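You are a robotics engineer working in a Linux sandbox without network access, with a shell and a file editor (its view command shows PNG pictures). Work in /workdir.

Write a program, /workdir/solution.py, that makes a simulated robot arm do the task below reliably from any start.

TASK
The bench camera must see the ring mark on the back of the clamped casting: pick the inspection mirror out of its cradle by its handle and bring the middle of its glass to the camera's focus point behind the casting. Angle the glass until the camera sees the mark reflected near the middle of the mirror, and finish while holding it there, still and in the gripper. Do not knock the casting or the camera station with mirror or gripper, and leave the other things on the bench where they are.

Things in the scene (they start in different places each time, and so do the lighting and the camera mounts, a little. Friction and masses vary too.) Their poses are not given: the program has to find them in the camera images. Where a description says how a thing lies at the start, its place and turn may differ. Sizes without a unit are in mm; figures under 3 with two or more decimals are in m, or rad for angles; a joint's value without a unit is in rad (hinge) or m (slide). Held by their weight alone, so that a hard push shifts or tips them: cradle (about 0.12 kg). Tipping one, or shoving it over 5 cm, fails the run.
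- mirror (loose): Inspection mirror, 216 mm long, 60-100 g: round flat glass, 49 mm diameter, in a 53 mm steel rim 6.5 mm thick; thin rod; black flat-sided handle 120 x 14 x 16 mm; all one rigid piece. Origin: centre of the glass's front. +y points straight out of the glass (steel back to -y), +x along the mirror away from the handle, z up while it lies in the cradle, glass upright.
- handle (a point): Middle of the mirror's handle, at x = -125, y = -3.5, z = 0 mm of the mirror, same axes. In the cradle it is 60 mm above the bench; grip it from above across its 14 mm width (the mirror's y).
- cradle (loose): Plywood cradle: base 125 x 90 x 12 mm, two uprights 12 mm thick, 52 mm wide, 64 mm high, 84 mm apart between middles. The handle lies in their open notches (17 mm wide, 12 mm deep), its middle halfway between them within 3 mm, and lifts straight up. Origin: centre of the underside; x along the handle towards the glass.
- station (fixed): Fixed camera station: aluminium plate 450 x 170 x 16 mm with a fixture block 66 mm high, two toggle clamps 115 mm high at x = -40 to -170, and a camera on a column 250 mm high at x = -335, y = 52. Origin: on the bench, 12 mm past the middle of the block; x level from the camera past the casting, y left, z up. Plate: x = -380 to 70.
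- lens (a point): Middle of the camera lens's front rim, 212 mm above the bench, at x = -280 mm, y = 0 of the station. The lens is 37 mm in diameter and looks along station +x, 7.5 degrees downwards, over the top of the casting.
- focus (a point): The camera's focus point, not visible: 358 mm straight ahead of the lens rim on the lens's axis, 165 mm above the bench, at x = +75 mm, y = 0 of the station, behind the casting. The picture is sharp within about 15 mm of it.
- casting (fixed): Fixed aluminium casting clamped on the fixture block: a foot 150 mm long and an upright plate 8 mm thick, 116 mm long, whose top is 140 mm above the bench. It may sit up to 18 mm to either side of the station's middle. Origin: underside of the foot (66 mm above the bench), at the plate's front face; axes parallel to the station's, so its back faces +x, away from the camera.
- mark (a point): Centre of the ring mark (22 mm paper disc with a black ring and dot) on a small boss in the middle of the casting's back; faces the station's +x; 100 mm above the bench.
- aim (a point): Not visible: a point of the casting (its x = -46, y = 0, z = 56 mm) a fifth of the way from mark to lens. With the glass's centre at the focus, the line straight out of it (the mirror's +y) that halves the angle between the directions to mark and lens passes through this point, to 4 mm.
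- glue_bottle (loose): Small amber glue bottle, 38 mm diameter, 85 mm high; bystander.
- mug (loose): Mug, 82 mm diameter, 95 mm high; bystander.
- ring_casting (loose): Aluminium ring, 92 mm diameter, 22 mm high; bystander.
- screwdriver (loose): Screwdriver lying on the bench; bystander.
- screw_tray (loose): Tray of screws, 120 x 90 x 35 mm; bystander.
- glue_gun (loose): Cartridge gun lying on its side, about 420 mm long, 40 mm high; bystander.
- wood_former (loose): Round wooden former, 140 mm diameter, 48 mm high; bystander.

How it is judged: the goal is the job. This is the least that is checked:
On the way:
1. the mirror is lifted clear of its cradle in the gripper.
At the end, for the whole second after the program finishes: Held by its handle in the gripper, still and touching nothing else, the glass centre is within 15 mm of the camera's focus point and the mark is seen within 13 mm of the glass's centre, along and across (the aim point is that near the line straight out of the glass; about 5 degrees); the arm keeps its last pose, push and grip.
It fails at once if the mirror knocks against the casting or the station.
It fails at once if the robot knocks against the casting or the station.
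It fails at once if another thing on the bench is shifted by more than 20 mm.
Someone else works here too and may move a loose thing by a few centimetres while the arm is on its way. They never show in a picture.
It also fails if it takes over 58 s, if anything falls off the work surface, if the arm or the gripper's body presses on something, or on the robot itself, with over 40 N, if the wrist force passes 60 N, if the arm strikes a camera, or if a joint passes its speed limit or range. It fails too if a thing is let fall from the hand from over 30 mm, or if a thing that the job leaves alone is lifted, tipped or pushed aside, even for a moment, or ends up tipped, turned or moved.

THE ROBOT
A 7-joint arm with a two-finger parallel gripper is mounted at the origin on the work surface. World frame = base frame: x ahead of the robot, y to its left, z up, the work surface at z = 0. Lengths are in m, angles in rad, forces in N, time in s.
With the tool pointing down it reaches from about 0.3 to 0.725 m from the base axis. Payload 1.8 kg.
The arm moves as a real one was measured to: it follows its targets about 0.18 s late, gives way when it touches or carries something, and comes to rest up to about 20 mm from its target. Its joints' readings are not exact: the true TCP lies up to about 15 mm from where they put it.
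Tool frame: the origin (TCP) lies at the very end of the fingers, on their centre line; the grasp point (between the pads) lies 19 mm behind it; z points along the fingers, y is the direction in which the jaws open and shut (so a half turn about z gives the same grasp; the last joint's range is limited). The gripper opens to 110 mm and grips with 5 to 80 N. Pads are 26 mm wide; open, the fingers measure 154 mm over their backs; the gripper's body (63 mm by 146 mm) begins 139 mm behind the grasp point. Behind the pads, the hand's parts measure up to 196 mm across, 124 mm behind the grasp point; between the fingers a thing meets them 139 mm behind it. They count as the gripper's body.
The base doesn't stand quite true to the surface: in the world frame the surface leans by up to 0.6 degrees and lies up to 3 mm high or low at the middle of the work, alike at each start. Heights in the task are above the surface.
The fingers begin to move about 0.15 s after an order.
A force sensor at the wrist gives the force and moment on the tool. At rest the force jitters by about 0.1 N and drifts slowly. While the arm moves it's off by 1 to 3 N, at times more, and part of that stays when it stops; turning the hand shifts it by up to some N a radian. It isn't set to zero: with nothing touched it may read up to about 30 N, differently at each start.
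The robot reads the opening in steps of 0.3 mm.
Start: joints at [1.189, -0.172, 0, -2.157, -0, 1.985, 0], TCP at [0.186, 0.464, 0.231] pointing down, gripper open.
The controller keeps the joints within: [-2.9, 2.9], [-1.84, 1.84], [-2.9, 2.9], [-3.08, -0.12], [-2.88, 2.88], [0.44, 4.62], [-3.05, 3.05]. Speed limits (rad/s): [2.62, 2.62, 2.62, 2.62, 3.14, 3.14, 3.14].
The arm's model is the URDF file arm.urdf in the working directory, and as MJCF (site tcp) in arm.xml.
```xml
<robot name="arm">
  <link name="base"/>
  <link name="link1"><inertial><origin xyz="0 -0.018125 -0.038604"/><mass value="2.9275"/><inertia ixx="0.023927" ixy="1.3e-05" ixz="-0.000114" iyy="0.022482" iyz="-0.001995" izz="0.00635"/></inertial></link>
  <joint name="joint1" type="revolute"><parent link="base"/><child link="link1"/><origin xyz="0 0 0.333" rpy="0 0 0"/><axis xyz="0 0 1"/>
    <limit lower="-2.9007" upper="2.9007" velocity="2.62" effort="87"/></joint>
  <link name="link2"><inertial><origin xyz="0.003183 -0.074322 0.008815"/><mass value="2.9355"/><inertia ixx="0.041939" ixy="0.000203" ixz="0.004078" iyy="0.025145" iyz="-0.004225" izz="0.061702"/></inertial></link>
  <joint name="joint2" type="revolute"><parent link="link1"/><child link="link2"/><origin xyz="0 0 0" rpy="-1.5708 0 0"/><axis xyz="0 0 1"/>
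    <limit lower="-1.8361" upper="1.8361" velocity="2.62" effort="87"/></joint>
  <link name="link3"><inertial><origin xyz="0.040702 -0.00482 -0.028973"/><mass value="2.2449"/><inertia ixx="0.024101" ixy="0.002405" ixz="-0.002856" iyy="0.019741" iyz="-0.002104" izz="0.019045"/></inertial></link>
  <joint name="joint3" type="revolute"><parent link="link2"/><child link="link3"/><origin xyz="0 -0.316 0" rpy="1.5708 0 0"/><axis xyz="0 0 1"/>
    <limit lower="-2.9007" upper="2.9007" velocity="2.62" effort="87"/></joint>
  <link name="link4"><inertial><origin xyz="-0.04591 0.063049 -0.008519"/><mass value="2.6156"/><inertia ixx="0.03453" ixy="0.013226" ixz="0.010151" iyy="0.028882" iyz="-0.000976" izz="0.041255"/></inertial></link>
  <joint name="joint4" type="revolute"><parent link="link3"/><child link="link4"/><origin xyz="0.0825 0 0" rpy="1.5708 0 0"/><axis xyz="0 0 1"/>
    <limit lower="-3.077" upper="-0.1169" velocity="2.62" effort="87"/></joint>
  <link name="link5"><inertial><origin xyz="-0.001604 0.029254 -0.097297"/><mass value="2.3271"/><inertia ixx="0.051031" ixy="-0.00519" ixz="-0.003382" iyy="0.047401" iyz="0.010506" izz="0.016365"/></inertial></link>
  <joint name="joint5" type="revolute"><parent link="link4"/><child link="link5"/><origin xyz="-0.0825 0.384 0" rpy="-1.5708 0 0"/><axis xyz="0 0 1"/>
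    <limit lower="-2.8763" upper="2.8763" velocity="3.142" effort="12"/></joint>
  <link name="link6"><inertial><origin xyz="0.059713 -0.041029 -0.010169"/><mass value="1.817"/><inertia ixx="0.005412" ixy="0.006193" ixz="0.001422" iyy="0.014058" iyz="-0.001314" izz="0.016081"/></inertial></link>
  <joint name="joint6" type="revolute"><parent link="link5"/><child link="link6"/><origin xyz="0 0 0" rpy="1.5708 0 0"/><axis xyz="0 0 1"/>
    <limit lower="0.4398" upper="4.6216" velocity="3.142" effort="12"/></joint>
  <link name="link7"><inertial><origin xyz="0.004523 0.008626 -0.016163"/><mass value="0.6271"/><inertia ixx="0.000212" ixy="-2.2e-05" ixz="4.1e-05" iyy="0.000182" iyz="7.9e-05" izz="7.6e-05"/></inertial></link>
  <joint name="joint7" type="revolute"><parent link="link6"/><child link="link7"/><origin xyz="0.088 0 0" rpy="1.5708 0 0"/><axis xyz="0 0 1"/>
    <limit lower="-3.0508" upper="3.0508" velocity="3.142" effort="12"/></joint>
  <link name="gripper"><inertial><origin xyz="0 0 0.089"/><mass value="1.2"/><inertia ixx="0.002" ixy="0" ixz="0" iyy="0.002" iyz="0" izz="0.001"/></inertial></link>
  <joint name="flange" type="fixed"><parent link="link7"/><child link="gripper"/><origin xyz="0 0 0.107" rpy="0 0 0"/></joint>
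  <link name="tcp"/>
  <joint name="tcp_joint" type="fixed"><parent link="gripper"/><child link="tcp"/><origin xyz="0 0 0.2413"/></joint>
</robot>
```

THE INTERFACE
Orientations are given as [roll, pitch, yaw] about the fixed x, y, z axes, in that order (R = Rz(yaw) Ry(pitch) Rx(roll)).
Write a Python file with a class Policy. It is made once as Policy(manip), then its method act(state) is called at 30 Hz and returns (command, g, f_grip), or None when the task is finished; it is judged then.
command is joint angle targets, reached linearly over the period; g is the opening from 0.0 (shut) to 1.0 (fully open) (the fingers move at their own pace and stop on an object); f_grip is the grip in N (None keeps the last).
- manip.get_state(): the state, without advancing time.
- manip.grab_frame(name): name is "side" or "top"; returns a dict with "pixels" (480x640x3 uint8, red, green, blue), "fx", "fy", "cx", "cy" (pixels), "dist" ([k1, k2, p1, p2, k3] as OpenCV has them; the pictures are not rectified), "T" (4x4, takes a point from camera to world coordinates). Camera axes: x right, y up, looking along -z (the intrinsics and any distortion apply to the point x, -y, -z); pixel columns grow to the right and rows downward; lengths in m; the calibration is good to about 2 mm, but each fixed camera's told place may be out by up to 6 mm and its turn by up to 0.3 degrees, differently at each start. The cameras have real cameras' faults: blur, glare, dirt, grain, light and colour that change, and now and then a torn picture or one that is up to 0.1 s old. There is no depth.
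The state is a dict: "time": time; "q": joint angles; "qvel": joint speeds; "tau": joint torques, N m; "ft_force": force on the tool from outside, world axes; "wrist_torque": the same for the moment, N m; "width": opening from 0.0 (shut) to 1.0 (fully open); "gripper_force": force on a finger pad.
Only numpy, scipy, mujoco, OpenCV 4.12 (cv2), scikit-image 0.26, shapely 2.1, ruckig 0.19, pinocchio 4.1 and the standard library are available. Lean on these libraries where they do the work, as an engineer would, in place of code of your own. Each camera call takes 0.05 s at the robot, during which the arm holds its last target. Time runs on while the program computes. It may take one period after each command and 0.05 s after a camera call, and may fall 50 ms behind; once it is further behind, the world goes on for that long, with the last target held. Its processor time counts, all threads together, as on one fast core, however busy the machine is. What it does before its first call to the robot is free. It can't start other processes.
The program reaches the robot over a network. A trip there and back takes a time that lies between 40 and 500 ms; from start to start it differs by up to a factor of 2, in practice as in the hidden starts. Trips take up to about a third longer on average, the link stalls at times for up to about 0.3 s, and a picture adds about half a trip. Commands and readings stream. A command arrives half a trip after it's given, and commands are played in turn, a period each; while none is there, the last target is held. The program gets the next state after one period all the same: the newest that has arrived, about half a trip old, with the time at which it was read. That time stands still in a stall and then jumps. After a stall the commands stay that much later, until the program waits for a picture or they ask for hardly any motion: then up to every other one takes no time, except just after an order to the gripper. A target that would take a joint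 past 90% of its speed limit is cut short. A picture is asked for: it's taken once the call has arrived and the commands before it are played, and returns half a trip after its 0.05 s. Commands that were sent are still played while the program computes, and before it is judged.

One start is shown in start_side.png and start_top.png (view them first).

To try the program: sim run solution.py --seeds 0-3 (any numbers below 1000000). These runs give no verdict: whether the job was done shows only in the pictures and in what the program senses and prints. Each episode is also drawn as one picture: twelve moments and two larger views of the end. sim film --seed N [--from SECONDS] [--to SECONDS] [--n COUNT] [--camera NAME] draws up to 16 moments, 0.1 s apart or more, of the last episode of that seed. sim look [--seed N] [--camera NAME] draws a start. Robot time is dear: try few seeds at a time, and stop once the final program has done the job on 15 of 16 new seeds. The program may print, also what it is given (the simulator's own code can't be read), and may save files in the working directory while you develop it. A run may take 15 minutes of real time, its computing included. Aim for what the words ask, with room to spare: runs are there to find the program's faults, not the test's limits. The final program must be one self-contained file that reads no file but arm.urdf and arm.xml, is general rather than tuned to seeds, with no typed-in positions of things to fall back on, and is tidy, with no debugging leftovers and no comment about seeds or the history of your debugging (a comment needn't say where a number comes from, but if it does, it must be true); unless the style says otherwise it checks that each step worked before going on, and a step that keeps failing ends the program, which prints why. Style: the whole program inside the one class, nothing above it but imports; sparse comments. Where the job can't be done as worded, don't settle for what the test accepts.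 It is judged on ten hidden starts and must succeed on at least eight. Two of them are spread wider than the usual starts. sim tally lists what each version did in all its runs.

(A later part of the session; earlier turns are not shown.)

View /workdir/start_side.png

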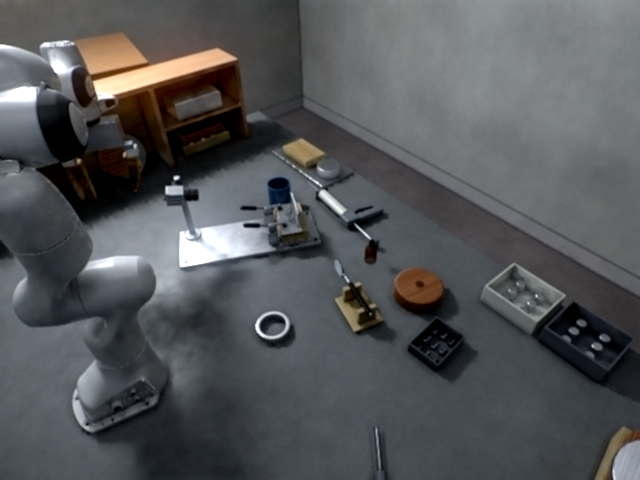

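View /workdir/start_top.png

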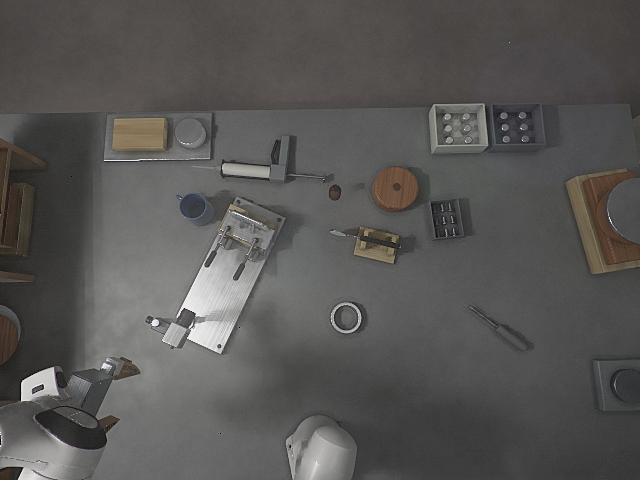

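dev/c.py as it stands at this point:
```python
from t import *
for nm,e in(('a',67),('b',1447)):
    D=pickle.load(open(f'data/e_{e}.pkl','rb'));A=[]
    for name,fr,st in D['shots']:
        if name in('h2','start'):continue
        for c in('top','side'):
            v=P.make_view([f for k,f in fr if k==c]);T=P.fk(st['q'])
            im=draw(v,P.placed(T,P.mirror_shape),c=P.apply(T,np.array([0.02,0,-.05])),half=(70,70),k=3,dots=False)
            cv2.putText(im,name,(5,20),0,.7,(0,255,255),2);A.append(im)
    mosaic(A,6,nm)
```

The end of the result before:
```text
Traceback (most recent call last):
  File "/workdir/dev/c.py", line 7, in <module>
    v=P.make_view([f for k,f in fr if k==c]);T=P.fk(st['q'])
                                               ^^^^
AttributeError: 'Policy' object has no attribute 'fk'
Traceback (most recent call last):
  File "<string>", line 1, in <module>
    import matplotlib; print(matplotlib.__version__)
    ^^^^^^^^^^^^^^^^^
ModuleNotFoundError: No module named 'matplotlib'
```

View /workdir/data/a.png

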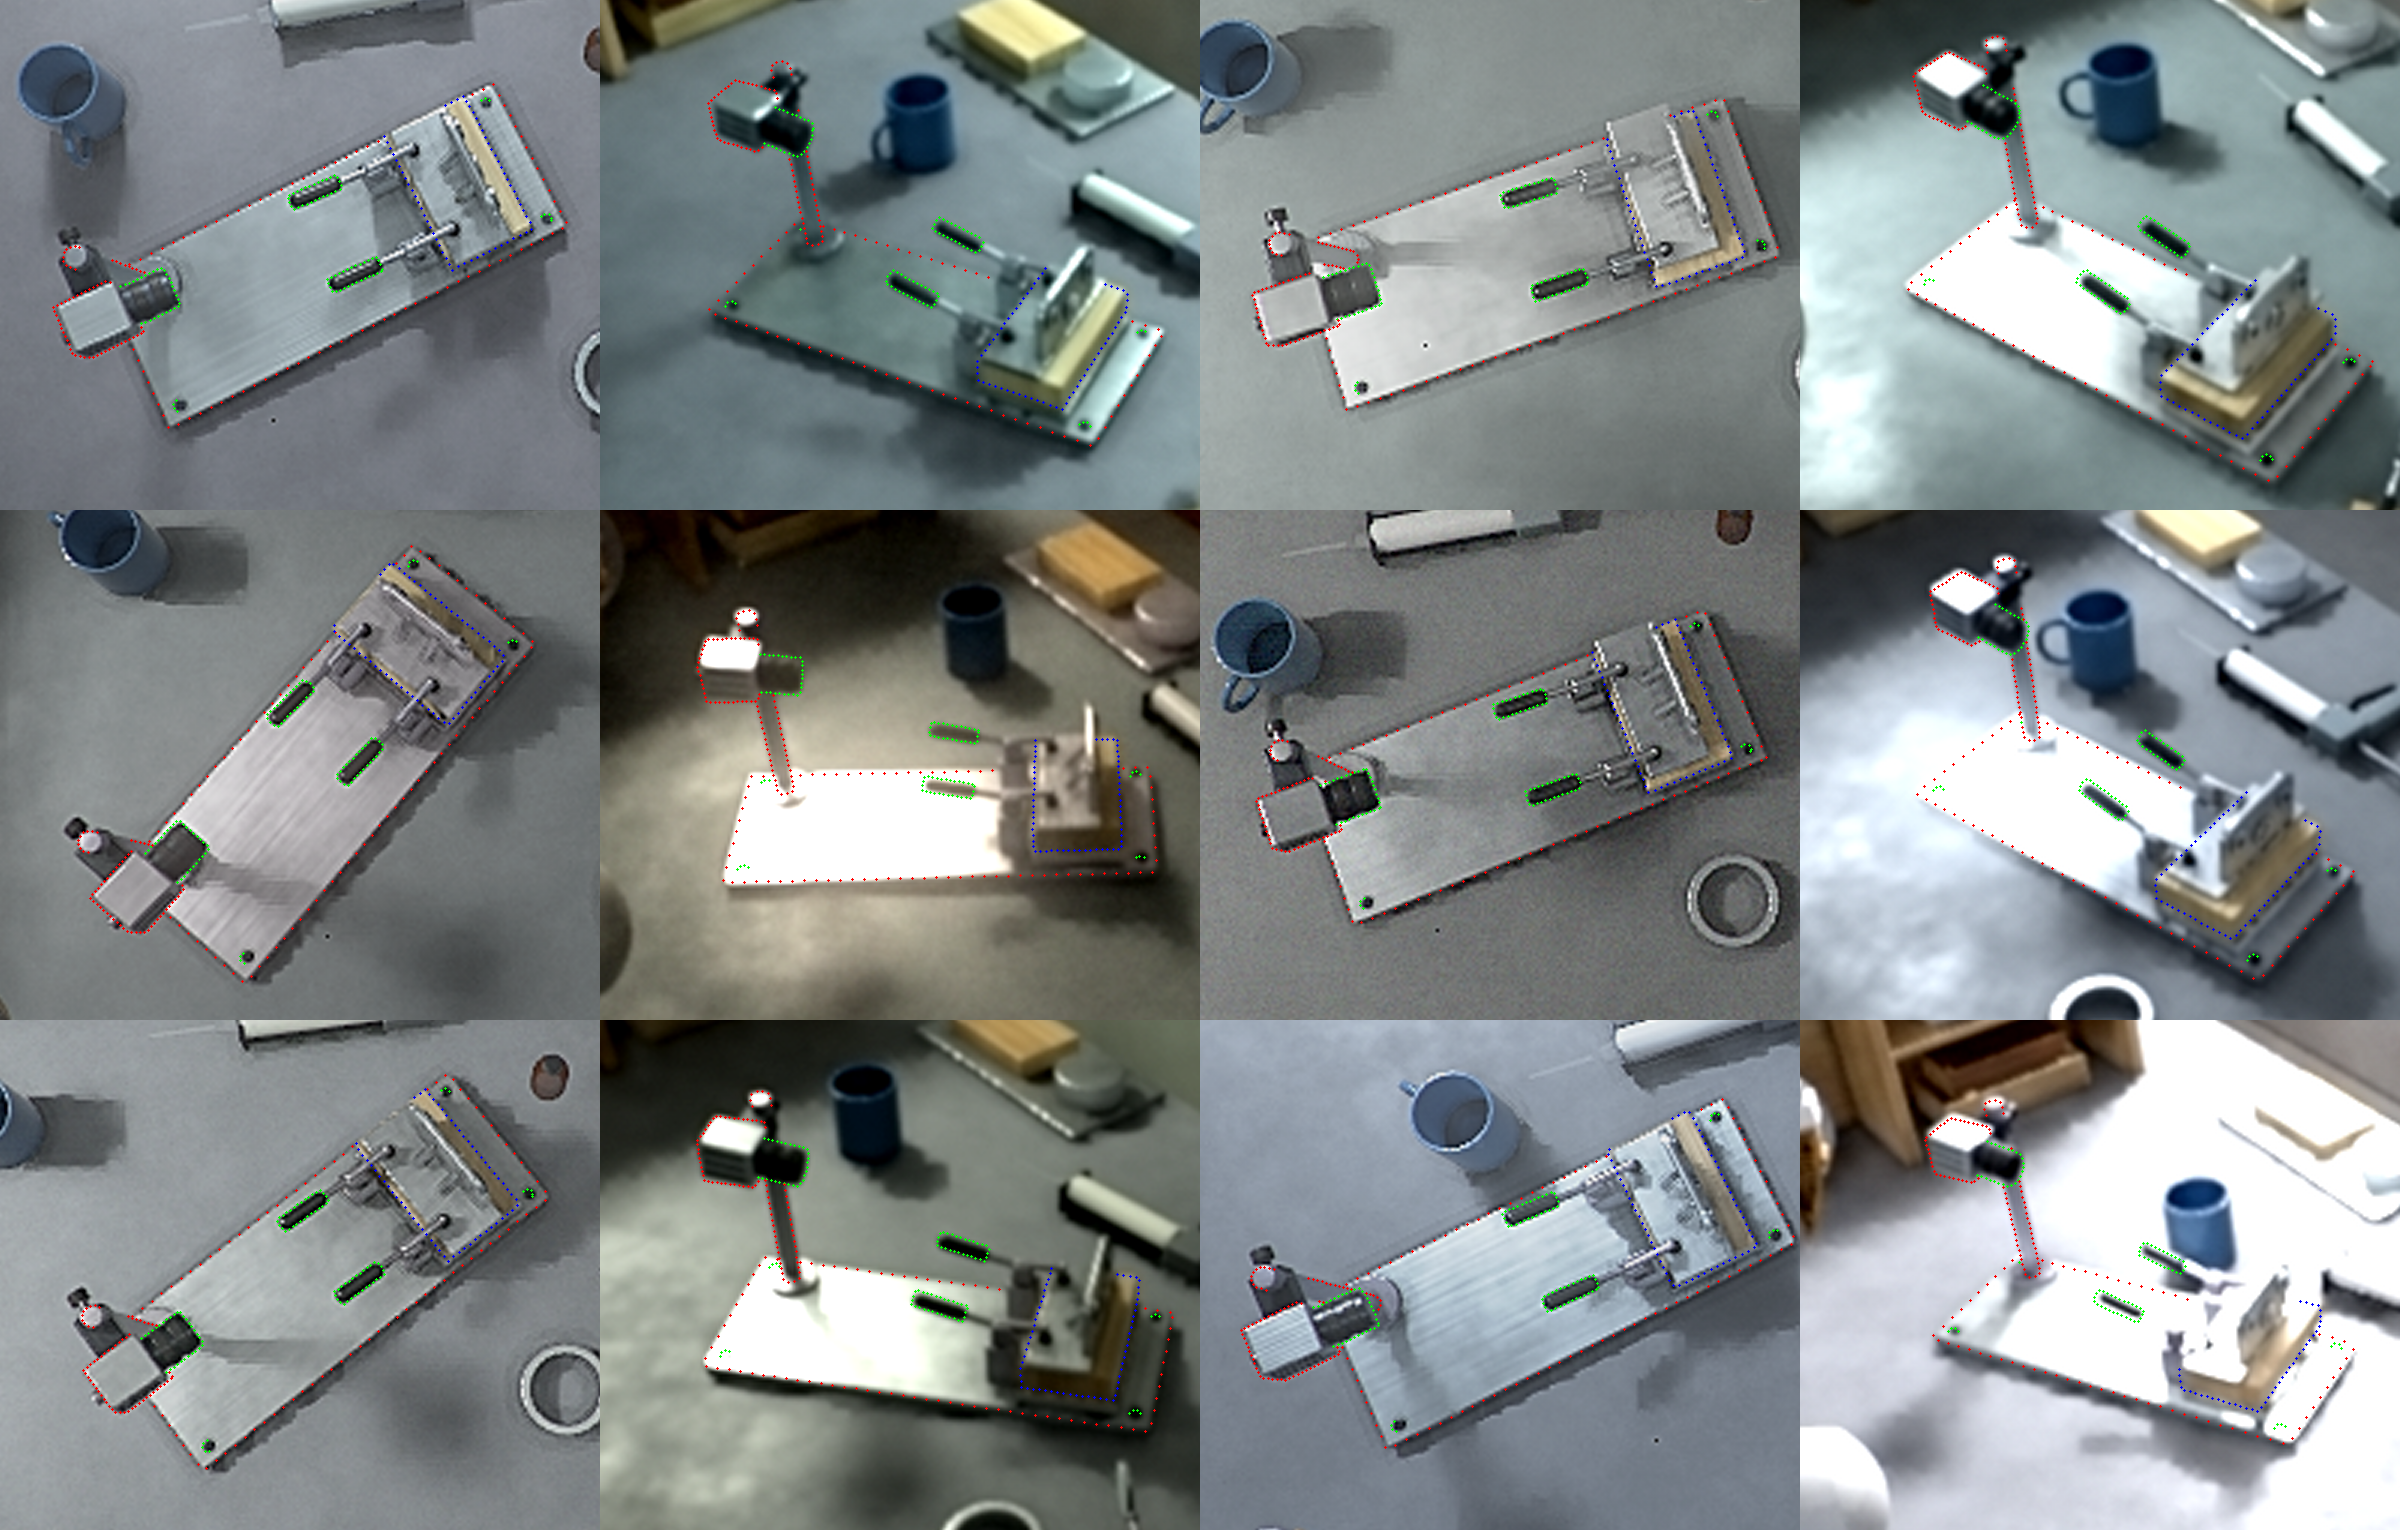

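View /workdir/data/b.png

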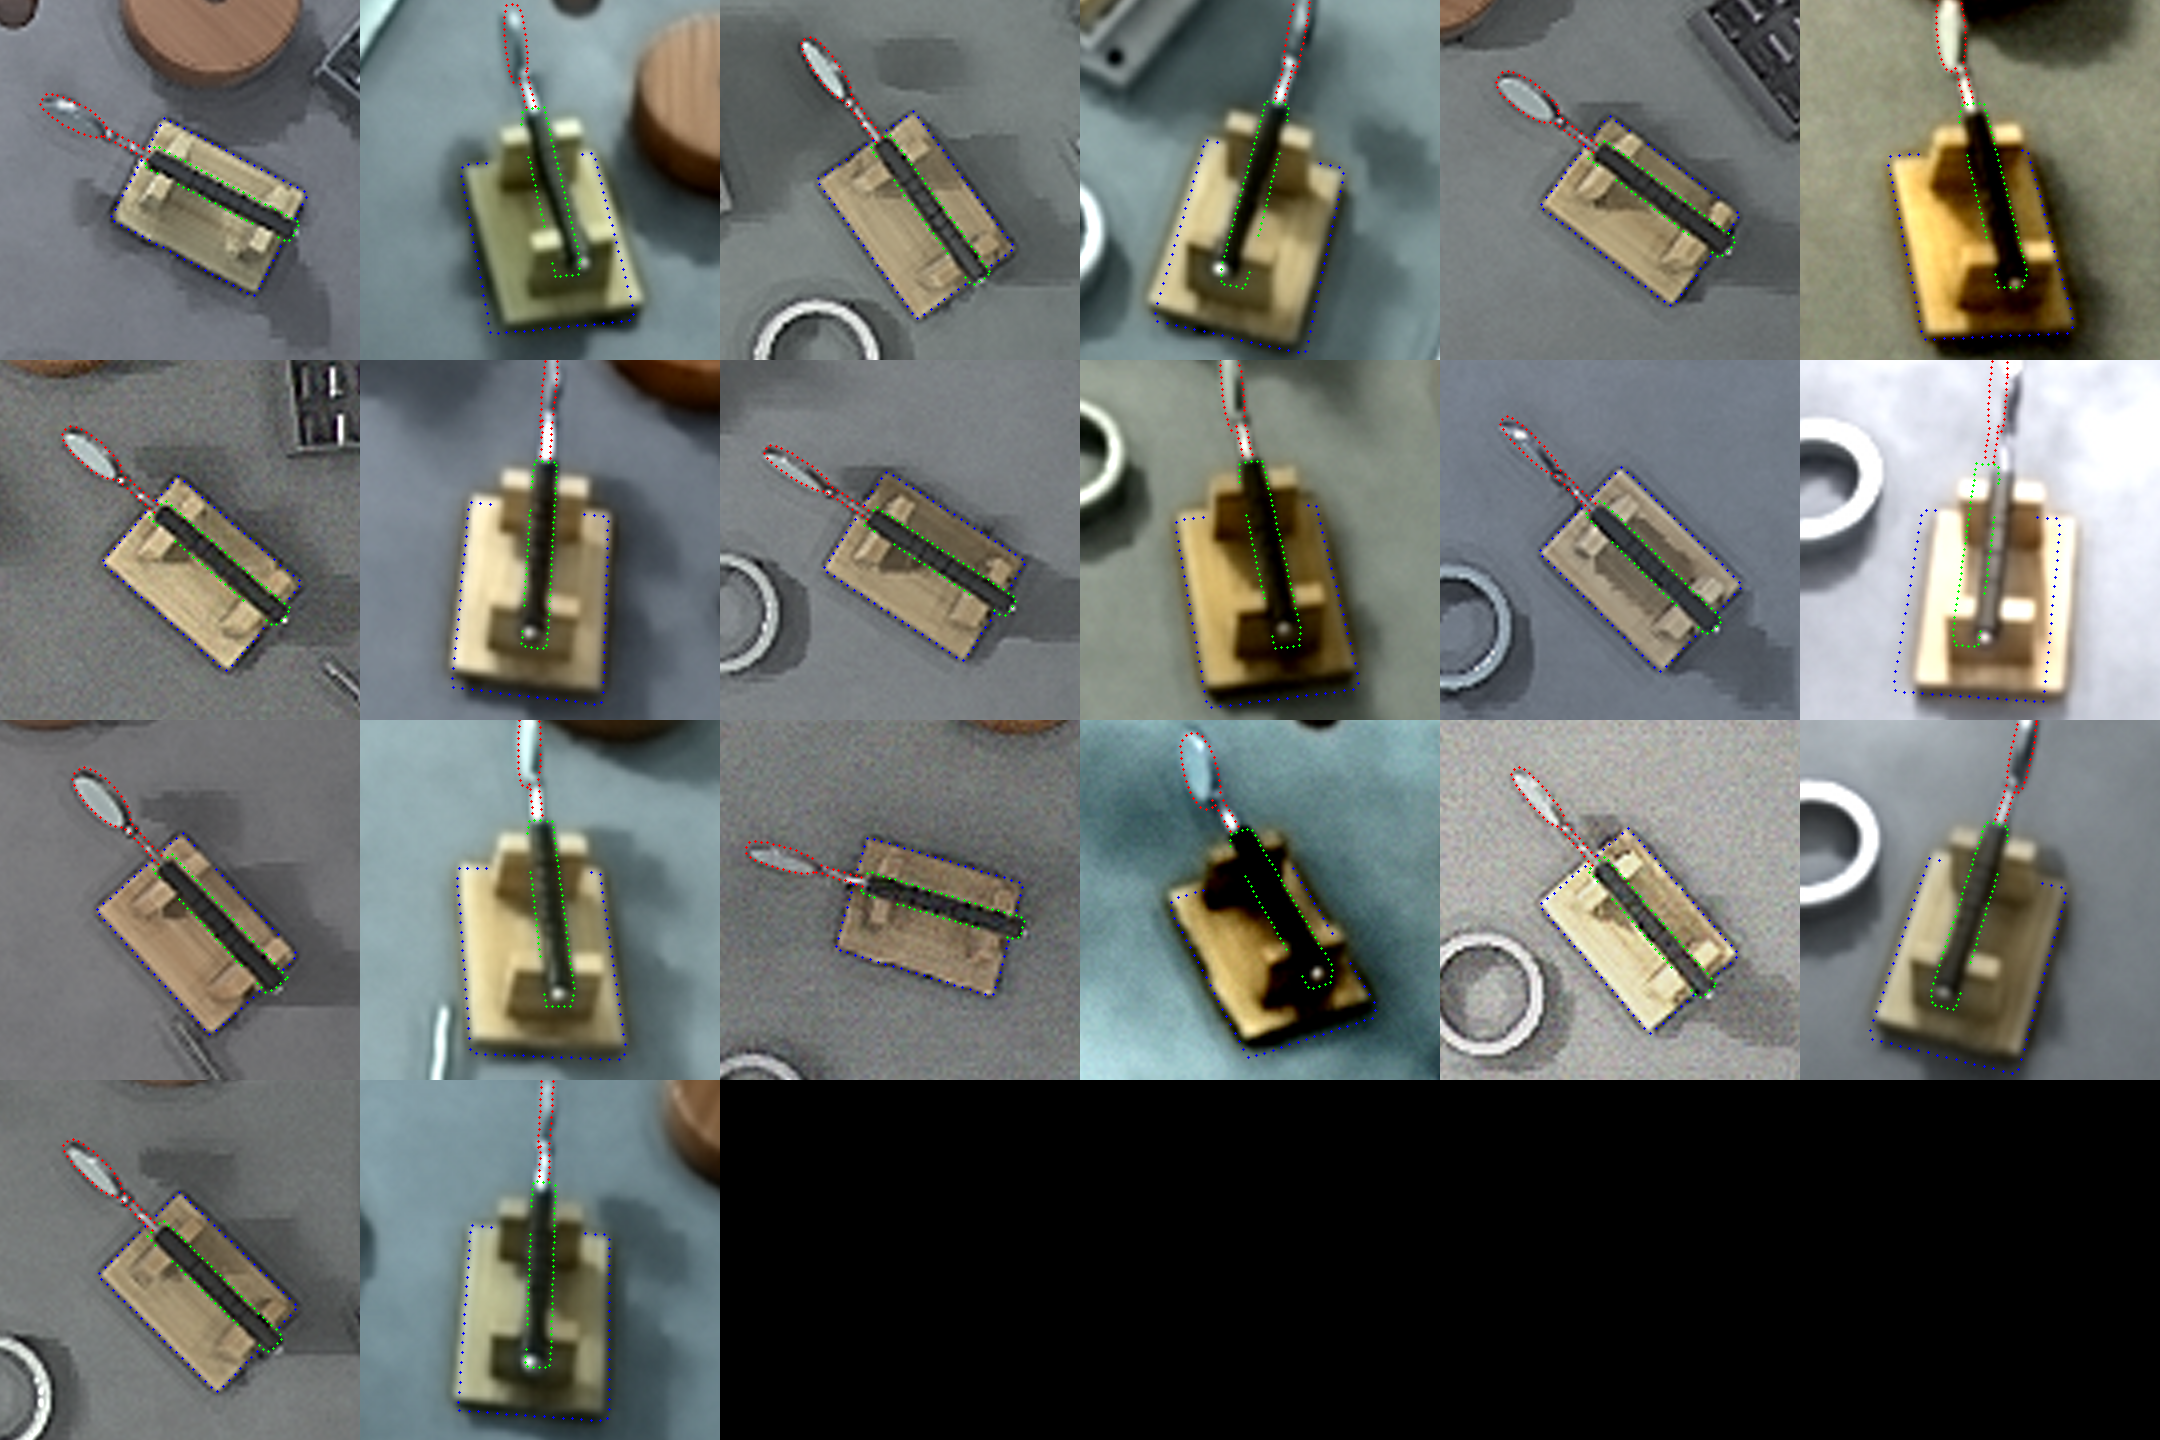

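```bash
cd /workdir; cat dev/base.py dev/motion.py > solution.py; cd dev; python c.py && echo ok
```

View /workdir/data/a.png

View /workdir/data/b.png

```text
ok
```

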